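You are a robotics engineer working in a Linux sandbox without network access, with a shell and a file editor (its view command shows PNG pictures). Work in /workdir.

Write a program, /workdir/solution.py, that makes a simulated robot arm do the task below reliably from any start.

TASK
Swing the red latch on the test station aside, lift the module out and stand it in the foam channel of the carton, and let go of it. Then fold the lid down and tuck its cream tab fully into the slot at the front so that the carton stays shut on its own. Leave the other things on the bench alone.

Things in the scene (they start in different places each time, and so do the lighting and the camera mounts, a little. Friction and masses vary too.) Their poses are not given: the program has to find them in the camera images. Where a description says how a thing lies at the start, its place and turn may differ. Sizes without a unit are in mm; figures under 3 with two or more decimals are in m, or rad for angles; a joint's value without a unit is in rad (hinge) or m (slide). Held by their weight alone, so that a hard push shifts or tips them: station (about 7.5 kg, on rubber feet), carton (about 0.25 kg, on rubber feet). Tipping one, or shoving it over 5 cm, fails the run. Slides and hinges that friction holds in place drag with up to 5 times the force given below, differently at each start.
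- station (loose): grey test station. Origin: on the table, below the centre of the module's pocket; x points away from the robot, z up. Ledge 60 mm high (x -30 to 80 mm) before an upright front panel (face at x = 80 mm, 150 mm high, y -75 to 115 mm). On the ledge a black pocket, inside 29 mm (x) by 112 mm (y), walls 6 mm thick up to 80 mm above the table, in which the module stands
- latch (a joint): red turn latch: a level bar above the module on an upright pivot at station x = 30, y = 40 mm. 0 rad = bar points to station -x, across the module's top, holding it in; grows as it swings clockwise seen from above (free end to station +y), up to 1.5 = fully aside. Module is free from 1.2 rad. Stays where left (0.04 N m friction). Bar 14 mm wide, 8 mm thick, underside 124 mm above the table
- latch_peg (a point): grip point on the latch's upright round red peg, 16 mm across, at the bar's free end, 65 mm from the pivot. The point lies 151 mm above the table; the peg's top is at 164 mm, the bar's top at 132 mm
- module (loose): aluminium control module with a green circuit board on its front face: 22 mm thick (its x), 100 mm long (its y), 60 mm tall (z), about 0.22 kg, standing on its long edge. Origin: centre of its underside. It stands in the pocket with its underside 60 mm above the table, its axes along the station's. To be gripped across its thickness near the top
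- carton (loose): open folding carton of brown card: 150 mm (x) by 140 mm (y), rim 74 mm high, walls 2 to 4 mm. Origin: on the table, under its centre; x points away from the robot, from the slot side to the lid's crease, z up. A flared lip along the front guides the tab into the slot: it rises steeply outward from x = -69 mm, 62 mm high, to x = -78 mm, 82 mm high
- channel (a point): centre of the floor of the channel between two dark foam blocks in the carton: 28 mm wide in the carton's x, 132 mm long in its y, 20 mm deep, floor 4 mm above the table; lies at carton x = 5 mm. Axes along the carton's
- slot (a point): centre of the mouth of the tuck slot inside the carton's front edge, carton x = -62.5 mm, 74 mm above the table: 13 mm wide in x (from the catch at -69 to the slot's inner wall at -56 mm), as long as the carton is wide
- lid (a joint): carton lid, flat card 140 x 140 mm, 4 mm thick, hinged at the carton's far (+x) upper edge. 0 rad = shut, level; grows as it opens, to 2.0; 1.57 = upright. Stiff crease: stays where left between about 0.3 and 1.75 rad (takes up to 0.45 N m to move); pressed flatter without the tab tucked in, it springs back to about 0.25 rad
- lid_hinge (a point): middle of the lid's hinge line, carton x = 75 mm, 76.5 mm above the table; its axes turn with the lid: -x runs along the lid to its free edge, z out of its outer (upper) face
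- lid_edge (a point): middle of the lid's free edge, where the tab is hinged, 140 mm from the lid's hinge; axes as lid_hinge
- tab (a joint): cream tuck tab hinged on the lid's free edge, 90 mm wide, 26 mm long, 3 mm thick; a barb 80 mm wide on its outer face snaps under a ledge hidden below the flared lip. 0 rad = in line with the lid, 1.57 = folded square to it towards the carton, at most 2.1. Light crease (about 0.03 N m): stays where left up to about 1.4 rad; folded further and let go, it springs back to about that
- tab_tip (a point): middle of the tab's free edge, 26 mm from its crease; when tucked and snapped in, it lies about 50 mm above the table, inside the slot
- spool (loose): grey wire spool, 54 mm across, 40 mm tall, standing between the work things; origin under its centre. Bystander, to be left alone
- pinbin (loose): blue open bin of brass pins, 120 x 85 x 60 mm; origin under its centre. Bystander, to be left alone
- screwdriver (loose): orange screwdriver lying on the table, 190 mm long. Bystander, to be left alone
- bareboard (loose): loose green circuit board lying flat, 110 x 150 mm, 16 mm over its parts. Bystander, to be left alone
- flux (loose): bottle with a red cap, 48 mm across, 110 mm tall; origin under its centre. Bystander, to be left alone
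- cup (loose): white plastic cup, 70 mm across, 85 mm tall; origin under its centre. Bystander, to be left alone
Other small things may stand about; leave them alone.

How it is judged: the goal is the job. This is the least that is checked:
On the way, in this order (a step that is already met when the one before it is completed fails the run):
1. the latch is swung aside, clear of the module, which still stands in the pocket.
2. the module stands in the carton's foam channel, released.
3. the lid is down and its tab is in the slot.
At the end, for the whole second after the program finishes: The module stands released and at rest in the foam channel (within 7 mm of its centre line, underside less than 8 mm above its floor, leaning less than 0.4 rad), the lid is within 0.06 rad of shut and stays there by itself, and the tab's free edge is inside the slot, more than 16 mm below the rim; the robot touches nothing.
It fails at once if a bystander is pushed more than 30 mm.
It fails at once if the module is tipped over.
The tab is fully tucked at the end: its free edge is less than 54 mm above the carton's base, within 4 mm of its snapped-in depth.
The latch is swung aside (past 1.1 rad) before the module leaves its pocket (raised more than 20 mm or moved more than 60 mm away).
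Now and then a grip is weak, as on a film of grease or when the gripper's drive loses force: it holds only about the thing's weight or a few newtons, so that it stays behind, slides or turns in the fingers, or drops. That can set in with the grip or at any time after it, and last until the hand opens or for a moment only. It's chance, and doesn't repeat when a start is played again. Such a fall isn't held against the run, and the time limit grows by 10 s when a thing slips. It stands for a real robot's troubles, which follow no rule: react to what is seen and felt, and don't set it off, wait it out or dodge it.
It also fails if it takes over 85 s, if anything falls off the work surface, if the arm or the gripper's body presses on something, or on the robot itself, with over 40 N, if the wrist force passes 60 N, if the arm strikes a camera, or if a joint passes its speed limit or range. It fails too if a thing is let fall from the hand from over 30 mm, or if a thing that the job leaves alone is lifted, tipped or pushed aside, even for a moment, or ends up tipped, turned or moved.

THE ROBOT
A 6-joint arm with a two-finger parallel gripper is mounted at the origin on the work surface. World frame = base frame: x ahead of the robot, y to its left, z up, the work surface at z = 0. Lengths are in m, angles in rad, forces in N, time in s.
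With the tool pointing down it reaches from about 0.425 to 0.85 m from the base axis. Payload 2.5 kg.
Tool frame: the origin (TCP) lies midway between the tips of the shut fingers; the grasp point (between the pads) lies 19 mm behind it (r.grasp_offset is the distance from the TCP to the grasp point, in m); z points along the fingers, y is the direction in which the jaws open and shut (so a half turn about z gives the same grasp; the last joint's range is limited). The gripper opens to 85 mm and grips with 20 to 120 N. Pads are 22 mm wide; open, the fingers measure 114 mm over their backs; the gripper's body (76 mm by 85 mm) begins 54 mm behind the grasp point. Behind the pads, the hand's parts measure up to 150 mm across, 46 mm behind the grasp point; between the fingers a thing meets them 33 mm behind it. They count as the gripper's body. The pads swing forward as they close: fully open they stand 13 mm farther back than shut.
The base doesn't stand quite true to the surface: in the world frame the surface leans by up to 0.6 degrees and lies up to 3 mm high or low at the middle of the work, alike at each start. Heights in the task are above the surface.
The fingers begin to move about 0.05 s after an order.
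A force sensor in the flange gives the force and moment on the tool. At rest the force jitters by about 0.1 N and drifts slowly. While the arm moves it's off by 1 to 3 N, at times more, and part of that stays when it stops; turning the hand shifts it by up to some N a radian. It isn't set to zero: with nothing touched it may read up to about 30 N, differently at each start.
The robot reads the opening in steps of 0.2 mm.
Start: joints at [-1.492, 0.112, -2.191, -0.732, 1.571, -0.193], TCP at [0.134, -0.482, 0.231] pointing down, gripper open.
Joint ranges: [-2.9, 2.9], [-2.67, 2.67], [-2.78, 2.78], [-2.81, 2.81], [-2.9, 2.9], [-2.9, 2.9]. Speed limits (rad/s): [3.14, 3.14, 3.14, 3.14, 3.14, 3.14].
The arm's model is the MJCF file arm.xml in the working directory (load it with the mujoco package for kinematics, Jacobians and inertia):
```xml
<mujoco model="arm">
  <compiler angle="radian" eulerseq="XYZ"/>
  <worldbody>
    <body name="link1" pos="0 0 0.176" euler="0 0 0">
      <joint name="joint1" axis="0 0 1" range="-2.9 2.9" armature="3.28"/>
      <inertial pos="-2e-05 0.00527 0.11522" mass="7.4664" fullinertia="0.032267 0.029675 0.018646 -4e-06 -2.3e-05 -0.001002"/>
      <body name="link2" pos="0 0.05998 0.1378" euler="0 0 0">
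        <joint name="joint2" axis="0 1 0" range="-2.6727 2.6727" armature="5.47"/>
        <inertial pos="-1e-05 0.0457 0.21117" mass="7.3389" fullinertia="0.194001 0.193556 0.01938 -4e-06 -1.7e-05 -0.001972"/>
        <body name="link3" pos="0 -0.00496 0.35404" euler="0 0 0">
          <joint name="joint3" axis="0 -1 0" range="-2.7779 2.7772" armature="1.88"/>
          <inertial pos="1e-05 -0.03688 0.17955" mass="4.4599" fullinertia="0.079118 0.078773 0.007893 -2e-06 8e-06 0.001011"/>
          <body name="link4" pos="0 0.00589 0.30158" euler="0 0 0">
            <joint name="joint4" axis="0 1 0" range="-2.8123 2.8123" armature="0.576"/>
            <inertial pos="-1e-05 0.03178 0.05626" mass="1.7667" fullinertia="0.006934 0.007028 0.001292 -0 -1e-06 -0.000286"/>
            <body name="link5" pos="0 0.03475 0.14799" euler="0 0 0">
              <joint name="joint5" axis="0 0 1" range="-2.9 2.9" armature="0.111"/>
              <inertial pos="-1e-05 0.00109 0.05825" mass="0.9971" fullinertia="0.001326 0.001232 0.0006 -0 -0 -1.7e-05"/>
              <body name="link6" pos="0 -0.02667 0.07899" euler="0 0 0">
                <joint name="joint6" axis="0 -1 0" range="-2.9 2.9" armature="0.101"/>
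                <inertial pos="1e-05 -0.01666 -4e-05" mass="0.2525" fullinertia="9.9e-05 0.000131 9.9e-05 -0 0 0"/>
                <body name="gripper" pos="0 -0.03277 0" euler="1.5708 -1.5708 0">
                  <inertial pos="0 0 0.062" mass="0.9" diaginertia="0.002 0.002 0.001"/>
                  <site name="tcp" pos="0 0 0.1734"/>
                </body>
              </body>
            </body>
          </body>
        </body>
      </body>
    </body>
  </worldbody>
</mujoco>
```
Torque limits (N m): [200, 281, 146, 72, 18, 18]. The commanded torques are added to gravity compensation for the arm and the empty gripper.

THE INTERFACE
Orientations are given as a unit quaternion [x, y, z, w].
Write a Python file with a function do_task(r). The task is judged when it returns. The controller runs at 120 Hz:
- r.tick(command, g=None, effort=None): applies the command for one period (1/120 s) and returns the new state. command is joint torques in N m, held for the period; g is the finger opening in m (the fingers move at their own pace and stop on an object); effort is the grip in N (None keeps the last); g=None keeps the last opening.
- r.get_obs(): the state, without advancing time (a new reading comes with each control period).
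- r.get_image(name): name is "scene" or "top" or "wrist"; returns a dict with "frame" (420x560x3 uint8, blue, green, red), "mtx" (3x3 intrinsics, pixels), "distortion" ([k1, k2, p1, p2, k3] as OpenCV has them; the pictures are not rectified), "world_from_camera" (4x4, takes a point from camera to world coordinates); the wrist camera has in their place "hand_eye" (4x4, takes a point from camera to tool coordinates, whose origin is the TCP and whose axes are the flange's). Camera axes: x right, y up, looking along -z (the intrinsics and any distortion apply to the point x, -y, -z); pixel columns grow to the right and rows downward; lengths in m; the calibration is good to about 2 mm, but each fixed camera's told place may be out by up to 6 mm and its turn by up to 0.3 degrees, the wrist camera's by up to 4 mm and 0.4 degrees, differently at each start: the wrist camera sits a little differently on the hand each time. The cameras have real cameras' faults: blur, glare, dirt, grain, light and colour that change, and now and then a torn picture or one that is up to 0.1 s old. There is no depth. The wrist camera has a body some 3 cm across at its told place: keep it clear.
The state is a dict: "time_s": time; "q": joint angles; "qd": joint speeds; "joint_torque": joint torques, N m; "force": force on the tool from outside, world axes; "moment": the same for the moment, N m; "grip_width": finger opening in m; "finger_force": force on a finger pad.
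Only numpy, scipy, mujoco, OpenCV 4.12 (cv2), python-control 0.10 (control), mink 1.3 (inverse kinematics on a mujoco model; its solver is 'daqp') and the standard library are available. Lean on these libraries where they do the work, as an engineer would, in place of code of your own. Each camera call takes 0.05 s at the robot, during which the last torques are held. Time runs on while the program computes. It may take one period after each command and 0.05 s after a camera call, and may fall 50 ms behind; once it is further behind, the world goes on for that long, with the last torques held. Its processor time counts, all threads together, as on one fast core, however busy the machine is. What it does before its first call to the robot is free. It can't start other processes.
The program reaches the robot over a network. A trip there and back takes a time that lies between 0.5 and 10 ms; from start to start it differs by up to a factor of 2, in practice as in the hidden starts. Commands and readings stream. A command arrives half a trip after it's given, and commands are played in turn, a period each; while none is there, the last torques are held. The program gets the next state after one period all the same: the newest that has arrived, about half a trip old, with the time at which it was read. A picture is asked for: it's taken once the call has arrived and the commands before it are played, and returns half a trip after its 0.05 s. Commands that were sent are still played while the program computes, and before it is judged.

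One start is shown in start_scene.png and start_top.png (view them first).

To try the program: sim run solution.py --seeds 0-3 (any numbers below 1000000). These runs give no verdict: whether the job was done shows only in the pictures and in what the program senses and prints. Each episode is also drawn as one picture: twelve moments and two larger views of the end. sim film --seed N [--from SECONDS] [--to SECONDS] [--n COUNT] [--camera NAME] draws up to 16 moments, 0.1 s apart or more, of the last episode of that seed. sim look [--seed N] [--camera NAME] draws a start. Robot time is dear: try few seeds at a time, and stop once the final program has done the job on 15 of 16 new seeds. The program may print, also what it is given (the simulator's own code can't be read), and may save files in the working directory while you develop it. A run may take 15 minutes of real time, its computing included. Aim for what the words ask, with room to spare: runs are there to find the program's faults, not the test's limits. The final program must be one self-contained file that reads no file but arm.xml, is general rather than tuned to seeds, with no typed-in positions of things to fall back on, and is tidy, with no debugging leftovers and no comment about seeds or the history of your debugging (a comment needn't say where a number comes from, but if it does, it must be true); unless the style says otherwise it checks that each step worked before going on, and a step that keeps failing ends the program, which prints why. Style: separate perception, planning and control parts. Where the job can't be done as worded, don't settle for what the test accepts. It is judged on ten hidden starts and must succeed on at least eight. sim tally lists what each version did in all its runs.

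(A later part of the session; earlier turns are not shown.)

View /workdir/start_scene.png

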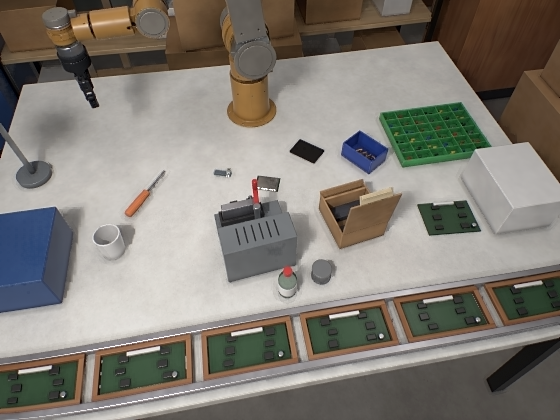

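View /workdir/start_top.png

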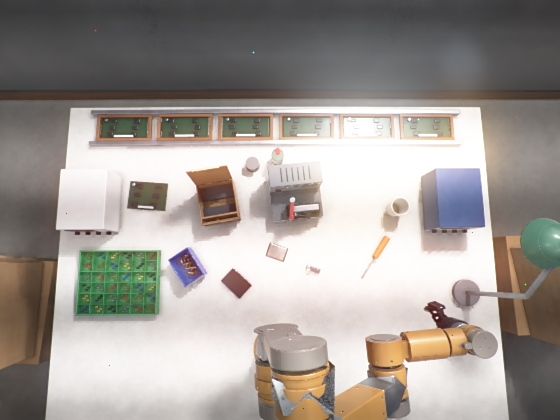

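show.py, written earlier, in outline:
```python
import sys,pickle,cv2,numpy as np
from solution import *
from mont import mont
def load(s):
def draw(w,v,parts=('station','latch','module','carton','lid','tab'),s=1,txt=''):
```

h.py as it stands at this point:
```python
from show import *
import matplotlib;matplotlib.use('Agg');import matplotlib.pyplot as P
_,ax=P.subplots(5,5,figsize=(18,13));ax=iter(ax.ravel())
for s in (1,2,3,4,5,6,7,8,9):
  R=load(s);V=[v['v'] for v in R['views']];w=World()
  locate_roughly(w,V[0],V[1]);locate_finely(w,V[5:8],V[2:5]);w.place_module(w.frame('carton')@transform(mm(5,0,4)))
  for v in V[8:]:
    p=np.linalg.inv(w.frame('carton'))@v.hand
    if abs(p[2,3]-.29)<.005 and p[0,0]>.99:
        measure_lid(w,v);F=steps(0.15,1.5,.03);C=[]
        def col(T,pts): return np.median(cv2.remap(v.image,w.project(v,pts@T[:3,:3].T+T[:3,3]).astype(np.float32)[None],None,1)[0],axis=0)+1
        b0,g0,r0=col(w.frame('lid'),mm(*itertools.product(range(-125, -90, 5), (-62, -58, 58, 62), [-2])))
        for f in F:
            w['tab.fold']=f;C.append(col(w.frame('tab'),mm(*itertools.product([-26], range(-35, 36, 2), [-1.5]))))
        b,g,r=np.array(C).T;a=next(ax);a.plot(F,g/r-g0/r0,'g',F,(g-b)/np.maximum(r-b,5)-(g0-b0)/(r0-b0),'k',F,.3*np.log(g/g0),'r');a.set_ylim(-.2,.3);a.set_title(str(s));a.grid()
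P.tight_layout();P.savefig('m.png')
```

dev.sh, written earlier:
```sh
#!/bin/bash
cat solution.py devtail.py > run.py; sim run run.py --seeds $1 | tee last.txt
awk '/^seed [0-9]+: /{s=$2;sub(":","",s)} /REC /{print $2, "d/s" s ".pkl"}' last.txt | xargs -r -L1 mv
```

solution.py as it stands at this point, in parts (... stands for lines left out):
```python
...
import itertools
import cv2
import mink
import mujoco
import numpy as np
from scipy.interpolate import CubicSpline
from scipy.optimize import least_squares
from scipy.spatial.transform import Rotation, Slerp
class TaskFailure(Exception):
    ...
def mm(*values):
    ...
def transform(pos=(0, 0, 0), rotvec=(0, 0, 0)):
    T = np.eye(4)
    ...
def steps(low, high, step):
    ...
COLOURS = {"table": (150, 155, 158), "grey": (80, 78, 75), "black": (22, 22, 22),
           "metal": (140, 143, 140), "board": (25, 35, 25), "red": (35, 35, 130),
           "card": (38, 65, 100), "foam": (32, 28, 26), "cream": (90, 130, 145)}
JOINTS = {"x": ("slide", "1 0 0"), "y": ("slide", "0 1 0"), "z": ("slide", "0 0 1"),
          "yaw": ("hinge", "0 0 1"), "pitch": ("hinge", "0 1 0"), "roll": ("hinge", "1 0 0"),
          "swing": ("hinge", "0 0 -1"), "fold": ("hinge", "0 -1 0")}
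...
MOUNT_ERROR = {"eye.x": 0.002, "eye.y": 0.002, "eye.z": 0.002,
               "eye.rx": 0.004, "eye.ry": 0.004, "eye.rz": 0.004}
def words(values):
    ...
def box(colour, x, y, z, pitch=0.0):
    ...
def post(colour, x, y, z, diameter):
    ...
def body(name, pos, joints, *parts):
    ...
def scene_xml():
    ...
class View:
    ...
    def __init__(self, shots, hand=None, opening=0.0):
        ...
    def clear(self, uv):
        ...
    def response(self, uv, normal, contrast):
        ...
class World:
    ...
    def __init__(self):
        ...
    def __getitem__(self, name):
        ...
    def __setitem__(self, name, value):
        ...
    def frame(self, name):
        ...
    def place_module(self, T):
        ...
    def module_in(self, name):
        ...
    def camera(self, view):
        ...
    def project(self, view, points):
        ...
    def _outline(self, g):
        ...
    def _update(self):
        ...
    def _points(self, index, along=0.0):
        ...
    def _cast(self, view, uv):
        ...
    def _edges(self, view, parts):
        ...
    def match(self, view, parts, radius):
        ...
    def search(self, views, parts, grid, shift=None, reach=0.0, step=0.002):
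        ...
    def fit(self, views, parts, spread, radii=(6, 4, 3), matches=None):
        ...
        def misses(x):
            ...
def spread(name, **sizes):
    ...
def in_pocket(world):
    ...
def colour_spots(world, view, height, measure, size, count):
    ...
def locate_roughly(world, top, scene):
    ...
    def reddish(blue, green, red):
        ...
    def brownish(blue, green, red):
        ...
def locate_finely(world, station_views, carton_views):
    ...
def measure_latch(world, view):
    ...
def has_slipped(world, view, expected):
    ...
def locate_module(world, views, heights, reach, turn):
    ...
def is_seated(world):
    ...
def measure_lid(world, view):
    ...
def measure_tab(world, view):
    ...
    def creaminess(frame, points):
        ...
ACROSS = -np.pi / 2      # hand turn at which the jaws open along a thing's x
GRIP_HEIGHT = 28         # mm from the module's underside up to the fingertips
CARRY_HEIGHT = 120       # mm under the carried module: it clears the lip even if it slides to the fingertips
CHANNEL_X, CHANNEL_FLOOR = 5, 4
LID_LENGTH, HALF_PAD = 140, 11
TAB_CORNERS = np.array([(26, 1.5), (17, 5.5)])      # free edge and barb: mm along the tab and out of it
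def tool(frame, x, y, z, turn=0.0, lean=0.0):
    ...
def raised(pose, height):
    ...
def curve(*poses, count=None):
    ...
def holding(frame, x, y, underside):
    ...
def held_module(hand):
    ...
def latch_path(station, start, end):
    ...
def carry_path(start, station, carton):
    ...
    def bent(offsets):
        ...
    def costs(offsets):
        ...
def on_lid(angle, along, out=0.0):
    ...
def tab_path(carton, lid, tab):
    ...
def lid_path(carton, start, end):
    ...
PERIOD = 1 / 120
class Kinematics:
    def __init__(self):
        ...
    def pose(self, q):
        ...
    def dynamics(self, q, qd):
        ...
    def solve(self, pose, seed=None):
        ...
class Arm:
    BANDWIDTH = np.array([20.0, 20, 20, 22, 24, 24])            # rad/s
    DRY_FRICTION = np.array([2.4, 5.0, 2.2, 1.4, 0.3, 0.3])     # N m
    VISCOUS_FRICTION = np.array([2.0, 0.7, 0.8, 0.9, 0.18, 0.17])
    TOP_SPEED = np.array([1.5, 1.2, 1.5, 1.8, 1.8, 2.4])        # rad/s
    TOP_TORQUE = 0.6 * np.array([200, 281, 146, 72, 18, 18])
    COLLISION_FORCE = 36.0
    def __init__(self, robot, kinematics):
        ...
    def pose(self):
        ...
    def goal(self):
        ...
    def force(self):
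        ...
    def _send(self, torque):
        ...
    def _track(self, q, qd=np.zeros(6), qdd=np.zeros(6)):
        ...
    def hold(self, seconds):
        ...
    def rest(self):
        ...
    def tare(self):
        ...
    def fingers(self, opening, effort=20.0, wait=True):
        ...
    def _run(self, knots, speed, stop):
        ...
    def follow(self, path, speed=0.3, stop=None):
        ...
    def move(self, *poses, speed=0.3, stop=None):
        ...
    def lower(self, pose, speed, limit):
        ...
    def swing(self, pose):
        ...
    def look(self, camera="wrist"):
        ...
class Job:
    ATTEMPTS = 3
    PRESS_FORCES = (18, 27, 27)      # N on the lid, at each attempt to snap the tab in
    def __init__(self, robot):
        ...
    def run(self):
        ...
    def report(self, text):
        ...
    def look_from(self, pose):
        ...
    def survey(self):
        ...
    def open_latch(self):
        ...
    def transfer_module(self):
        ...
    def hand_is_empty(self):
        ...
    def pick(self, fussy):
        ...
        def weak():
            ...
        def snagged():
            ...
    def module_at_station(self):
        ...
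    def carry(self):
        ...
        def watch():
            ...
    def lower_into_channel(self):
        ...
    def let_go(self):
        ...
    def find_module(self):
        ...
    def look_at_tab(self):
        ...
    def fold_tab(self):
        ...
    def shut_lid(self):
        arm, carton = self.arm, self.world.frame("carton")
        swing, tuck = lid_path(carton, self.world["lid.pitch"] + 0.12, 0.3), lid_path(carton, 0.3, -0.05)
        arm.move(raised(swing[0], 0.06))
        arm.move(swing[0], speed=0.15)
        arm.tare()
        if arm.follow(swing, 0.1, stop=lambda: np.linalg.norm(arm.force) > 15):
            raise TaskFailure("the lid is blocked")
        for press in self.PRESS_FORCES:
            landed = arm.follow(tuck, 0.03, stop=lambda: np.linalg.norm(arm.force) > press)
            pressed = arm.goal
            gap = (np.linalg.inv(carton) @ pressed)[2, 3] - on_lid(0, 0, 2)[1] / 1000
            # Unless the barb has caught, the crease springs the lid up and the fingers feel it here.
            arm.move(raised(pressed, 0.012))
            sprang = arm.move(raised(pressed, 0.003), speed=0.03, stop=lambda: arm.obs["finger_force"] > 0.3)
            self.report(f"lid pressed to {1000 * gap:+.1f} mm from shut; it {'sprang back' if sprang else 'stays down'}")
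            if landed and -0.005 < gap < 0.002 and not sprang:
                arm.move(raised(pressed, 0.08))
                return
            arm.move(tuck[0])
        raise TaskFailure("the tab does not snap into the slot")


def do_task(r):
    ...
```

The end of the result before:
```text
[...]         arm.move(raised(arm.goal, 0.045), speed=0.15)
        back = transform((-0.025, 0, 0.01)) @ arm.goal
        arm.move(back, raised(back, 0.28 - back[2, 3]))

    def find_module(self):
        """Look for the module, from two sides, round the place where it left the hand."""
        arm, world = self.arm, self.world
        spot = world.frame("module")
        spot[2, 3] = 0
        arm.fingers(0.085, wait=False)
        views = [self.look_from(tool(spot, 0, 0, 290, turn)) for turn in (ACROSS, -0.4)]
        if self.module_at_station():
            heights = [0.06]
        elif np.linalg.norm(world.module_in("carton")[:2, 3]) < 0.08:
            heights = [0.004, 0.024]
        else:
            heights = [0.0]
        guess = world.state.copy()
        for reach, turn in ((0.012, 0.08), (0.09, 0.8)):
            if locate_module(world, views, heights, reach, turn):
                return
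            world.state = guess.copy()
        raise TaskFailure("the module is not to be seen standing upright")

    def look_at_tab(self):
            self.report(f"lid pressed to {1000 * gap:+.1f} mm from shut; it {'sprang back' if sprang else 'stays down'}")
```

```bash
cd /workdir; python - <<'E'
s=open('solution.py').read()
s=s.replace('''            self.report(f"lid pressed to {1000 * gap:+.1f} mm from shut; it {'sprang back' if sprang else 'stays down'}")''','''            self.report(f"lid pressed to {1000 * gap:+.1f} mm from shut, {'sprang back' if sprang else 'stays there'}")''')
open('solution.py','w').write(s)
E
sim run solution.py --seeds 100-107 | tee a.txt
```

```text
seed 100: ran (51.71 s, 1.29 s of it while the program computed)
  peaks (forces smoothed over 0.04 s; joint_speed as a share of its limit): {'wrist_N': 21.07, 'joint_speed': 0.76}
  printed:
     13.8 s  station and carton located, 81% of their edges confirmed
     20.0 s  latch at 1.47 rad
     29.2 s  module set down -0.0 mm from the expected height
     34.0 s  module stands in the channel
     35.0 s  lid at 1.66 rad, tab at 0.39 rad
     40.3 s  lid at 1.66 rad, tab at 1.50 rad
     49.3 s  lid pressed to -1.4 mm from shut, stays there
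     50.2 s  done
seed 101: ran (52.0 s, 1.27 s of it while the program computed)
  peaks (forces smoothed over 0.04 s; joint_speed as a share of its limit): {'wrist_N': 21.72, 'joint_speed': 0.76}
  printed:
     14.0 s  station and carton located, 84% of their edges confirmed
     20.4 s  latch at 1.46 rad
     29.4 s  module set down +0.5 mm from the expected height
     34.1 s  module stands in the channel
     35.2 s  lid at 1.71 rad, tab at 0.36 rad
     40.6 s  lid at 1.68 rad, tab at 1.50 rad
     49.6 s  lid pressed to -1.3 mm from shut, stays there
     50.5 s  done
seed 102: ran (50.86 s, 1.29 s of it while the program computed)
  peaks (forces smoothed over 0.04 s; joint_speed as a share of its limit): {'wrist_N': 22.57, 'joint_speed': 0.76}
  printed:
     13.6 s  station and carton located, 76% of their edges confirmed
     19.8 s  latch at 1.47 rad
     28.5 s  module set down +0.7 mm from the expected height
     33.3 s  module stands in the channel
     34.3 s  lid at 1.70 rad, tab at 0.57 rad
     39.5 s  lid at 1.69 rad, tab at 1.50 rad
     48.5 s  lid pressed to -0.3 mm from shut, stays there
     49.3 s  done
seed 103: ran (61.46 s, 1.28 s of it while the program computed)
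  peaks (forces smoothed over 0.04 s; joint_speed as a share of its limit): {'wrist_N': 29.85, 'joint_speed': 0.76}
  printed:
     14.5 s  station and carton located, 76% of their edges confirmed
     20.7 s  latch at 1.47 rad
     30.9 s  module set down +4.6 mm from the expected height
     35.6 s  module stands in the channel
     36.6 s  lid at 1.62 rad, tab at 0.15 rad
     42.2 s  lid at 1.39 rad, tab at 1.02 rad
     47.0 s  lid at 1.37 rad, tab at 1.50 rad
     55.0 s  lid pressed to +2.1 mm from shut, stays there
     59.1 s  lid pressed to +1.9 mm from shut, stays there
     59.9 s  done
seed 104: ran (51.11 s, 1.26 s of it while the program computed)
  peaks (forces smoothed over 0.04 s; joint_speed as a share of its limit): {'wrist_N': 21.58, 'joint_speed': 0.76}
  printed:
     13.6 s  station and carton located, 86% of their edges confirmed
     19.8 s  latch at 1.47 rad
     28.8 s  module set down +0.0 mm from the expected height
     33.5 s  module stands in the channel
     34.6 s  lid at 1.60 rad, tab at 0.36 rad
     39.9 s  lid at 1.59 rad, tab at 1.50 rad
     48.7 s  lid pressed to -1.7 mm from shut, stays there
     49.6 s  done
seed 105: ran (50.82 s, 1.23 s of it while the program computed)
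  peaks (forces smoothed over 0.04 s; joint_speed as a share of its limit): {'wrist_N': 20.47, 'joint_speed': 0.76}
  printed:
     13.6 s  station and carton located, 78% of their edges confirmed
     19.9 s  latch at 1.46 rad
     28.4 s  module set down +0.9 mm from the expected height
     33.1 s  module stands in the channel
     34.1 s  lid at 1.62 rad, tab at 0.36 rad
     39.5 s  lid at 1.59 rad, tab at 1.50 rad
     48.4 s  lid pressed to -3.9 mm from shut, stays there
     49.3 s  done
seed 106: ran (52.27 s, 1.23 s of it while the program computed)
  peaks (forces smoothed over 0.04 s; joint_speed as a share of its limit): {'wrist_N': 22.63, 'joint_speed': 0.76}
  printed:
     14.2 s  station and carton located, 80% of their edges confirmed
     20.6 s  latch at 1.45 rad
     29.7 s  module set down +0.3 mm from the expected height
     34.5 s  module stands in the channel
     35.5 s  lid at 1.62 rad, tab at 0.18 rad
     41.1 s  lid at 1.62 rad, tab at 1.50 rad
     49.9 s  lid pressed to -0.8 mm from shut, stays there
     50.8 s  done
seed 107: ran (51.43 s, 1.21 s of it while the program computed)
  peaks (forces smoothed over 0.04 s; joint_speed as a share of its limit): {'wrist_N': 21.55, 'joint_speed': 0.76}
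  printed:
     13.7 s  station and carton located, 83% of their edges confirmed
     20.0 s  latch at 1.47 rad
     29.1 s  module set down +0.1 mm from the expected height
     33.8 s  module stands in the channel
     34.9 s  lid at 1.68 rad, tab at 0.54 rad
     40.1 s  lid at 1.66 rad, tab at 1.50 rad
     49.0 s  lid pressed to -1.6 mm from shut, stays there
     49.9 s  done
seed 100 drawn, picture: /workdir/pics/film_24_100.png
seed 101 drawn, picture: /workdir/pics/film_24_101.png
seed 102 drawn, picture: /workdir/pics/film_24_102.png
seed 103 drawn, picture: /workdir/pics/film_24_103.png
seed 104 drawn, picture: /workdir/pics/film_24_104.png
seed 105 drawn, picture: /workdir/pics/film_24_105.png
seed 106 drawn, picture: /workdir/pics/film_24_106.png
seed 107 drawn, picture: /workdir/pics/film_24_107.png
8 run
```

```bash
cd /workdir; ./dev.sh 103,105,106 2>&1 | grep -v peaks; cat > h.py <<'E'
from show import *
np.set_printoptions(precision=1,suppress=True,linewidth=200)
I=[]
for s in (103,105,106):
  R=load(s);w=World();w.state=R['notes'][0][2].copy();print(s,w.state[-6:]*1e3,w.state[:3]*1e3,w.frame('carton')[:3,3]*1e3)
  for v in R['views'][8:]:
    w.state=v['after'].copy();p=np.linalg.inv(w.frame('carton'))@v['hand']
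    if abs(p[2,3]-.305)<.005 and p[0,0]>.99: I.append(draw(w,v['v'],('carton','lid','tab'),2)[:500,260:860])
mont(I,3,'m2.png')
R=load(103);w.state=R['notes'][0][2].copy();mont([draw(w,v['v']) for v in R['views'][2:8]],3,'m.png')
E
python h.py
```

View /workdir/m.png

View /workdir/m2.png

```text
seed 103: ran (57.4 s, 1.25 s of it while the program computed)
  printed:
     14.5 s  station and carton located, 75% of their edges confirmed
     20.7 s  latch at 1.47 rad
     30.9 s  module set down +4.5 mm from the expected height
     35.6 s  module stands in the channel
     36.6 s  lid at 1.62 rad, tab at 0.15 rad
     42.2 s  lid at 1.39 rad, tab at 0.96 rad
     47.0 s  lid at 1.37 rad, tab at 1.50 rad
     55.0 s  lid pressed to +2.0 mm from shut, stays there
     55.9 s  done
    REC d/r_222149535.pkl
seed 105: ran (50.83 s, 1.26 s of it while the program computed)
  printed:
     13.6 s  station and carton located, 78% of their edges confirmed
     19.9 s  latch at 1.46 rad
     28.4 s  module set down +0.9 mm from the expected height
     33.1 s  module stands in the channel
     34.2 s  lid at 1.62 rad, tab at 0.39 rad
     39.4 s  lid at 1.59 rad, tab at 1.50 rad
     48.5 s  lid pressed to -3.9 mm from shut, stays there
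     49.3 s  done
    REC d/r_222143136.pkl
seed 106: ran (52.23 s, 1.22 s of it while the program computed)
  printed:
     14.2 s  station and carton located, 80% of their edges confirmed
     20.5 s  latch at 1.46 rad
     29.7 s  module set down +0.4 mm from the expected height
     34.4 s  module stands in the channel
     35.5 s  lid at 1.62 rad, tab at 0.18 rad
     41.0 s  lid at 1.62 rad, tab at 1.50 rad
     49.8 s  lid pressed to -0.7 mm from shut, stays there
     50.7 s  done
    REC d/r_222143889.pkl
seed 103 drawn, picture: /workdir/pics/film_27_103.png
seed 105 drawn, picture: /workdir/pics/film_27_105.png
seed 106 drawn, picture: /workdir/pics/film_27_106.png
3 run
103 [-3.1 -0.8  3.6  2.4 -2.5  0.4] [ 0.8  2.9 -2.8] [517.8 330.4  -1.7]
105 [-2.3 -2.7  4.8 -0.7  3.6 -5.5] [5.4 3.5 2.6] [ 568.2 -232.5    2.8]
106 [-0.7 -0.2 -0.1 -3.2 -2.8 -0.2] [1.3 2.5 3.2] [519.4 290.8   0.9]
```

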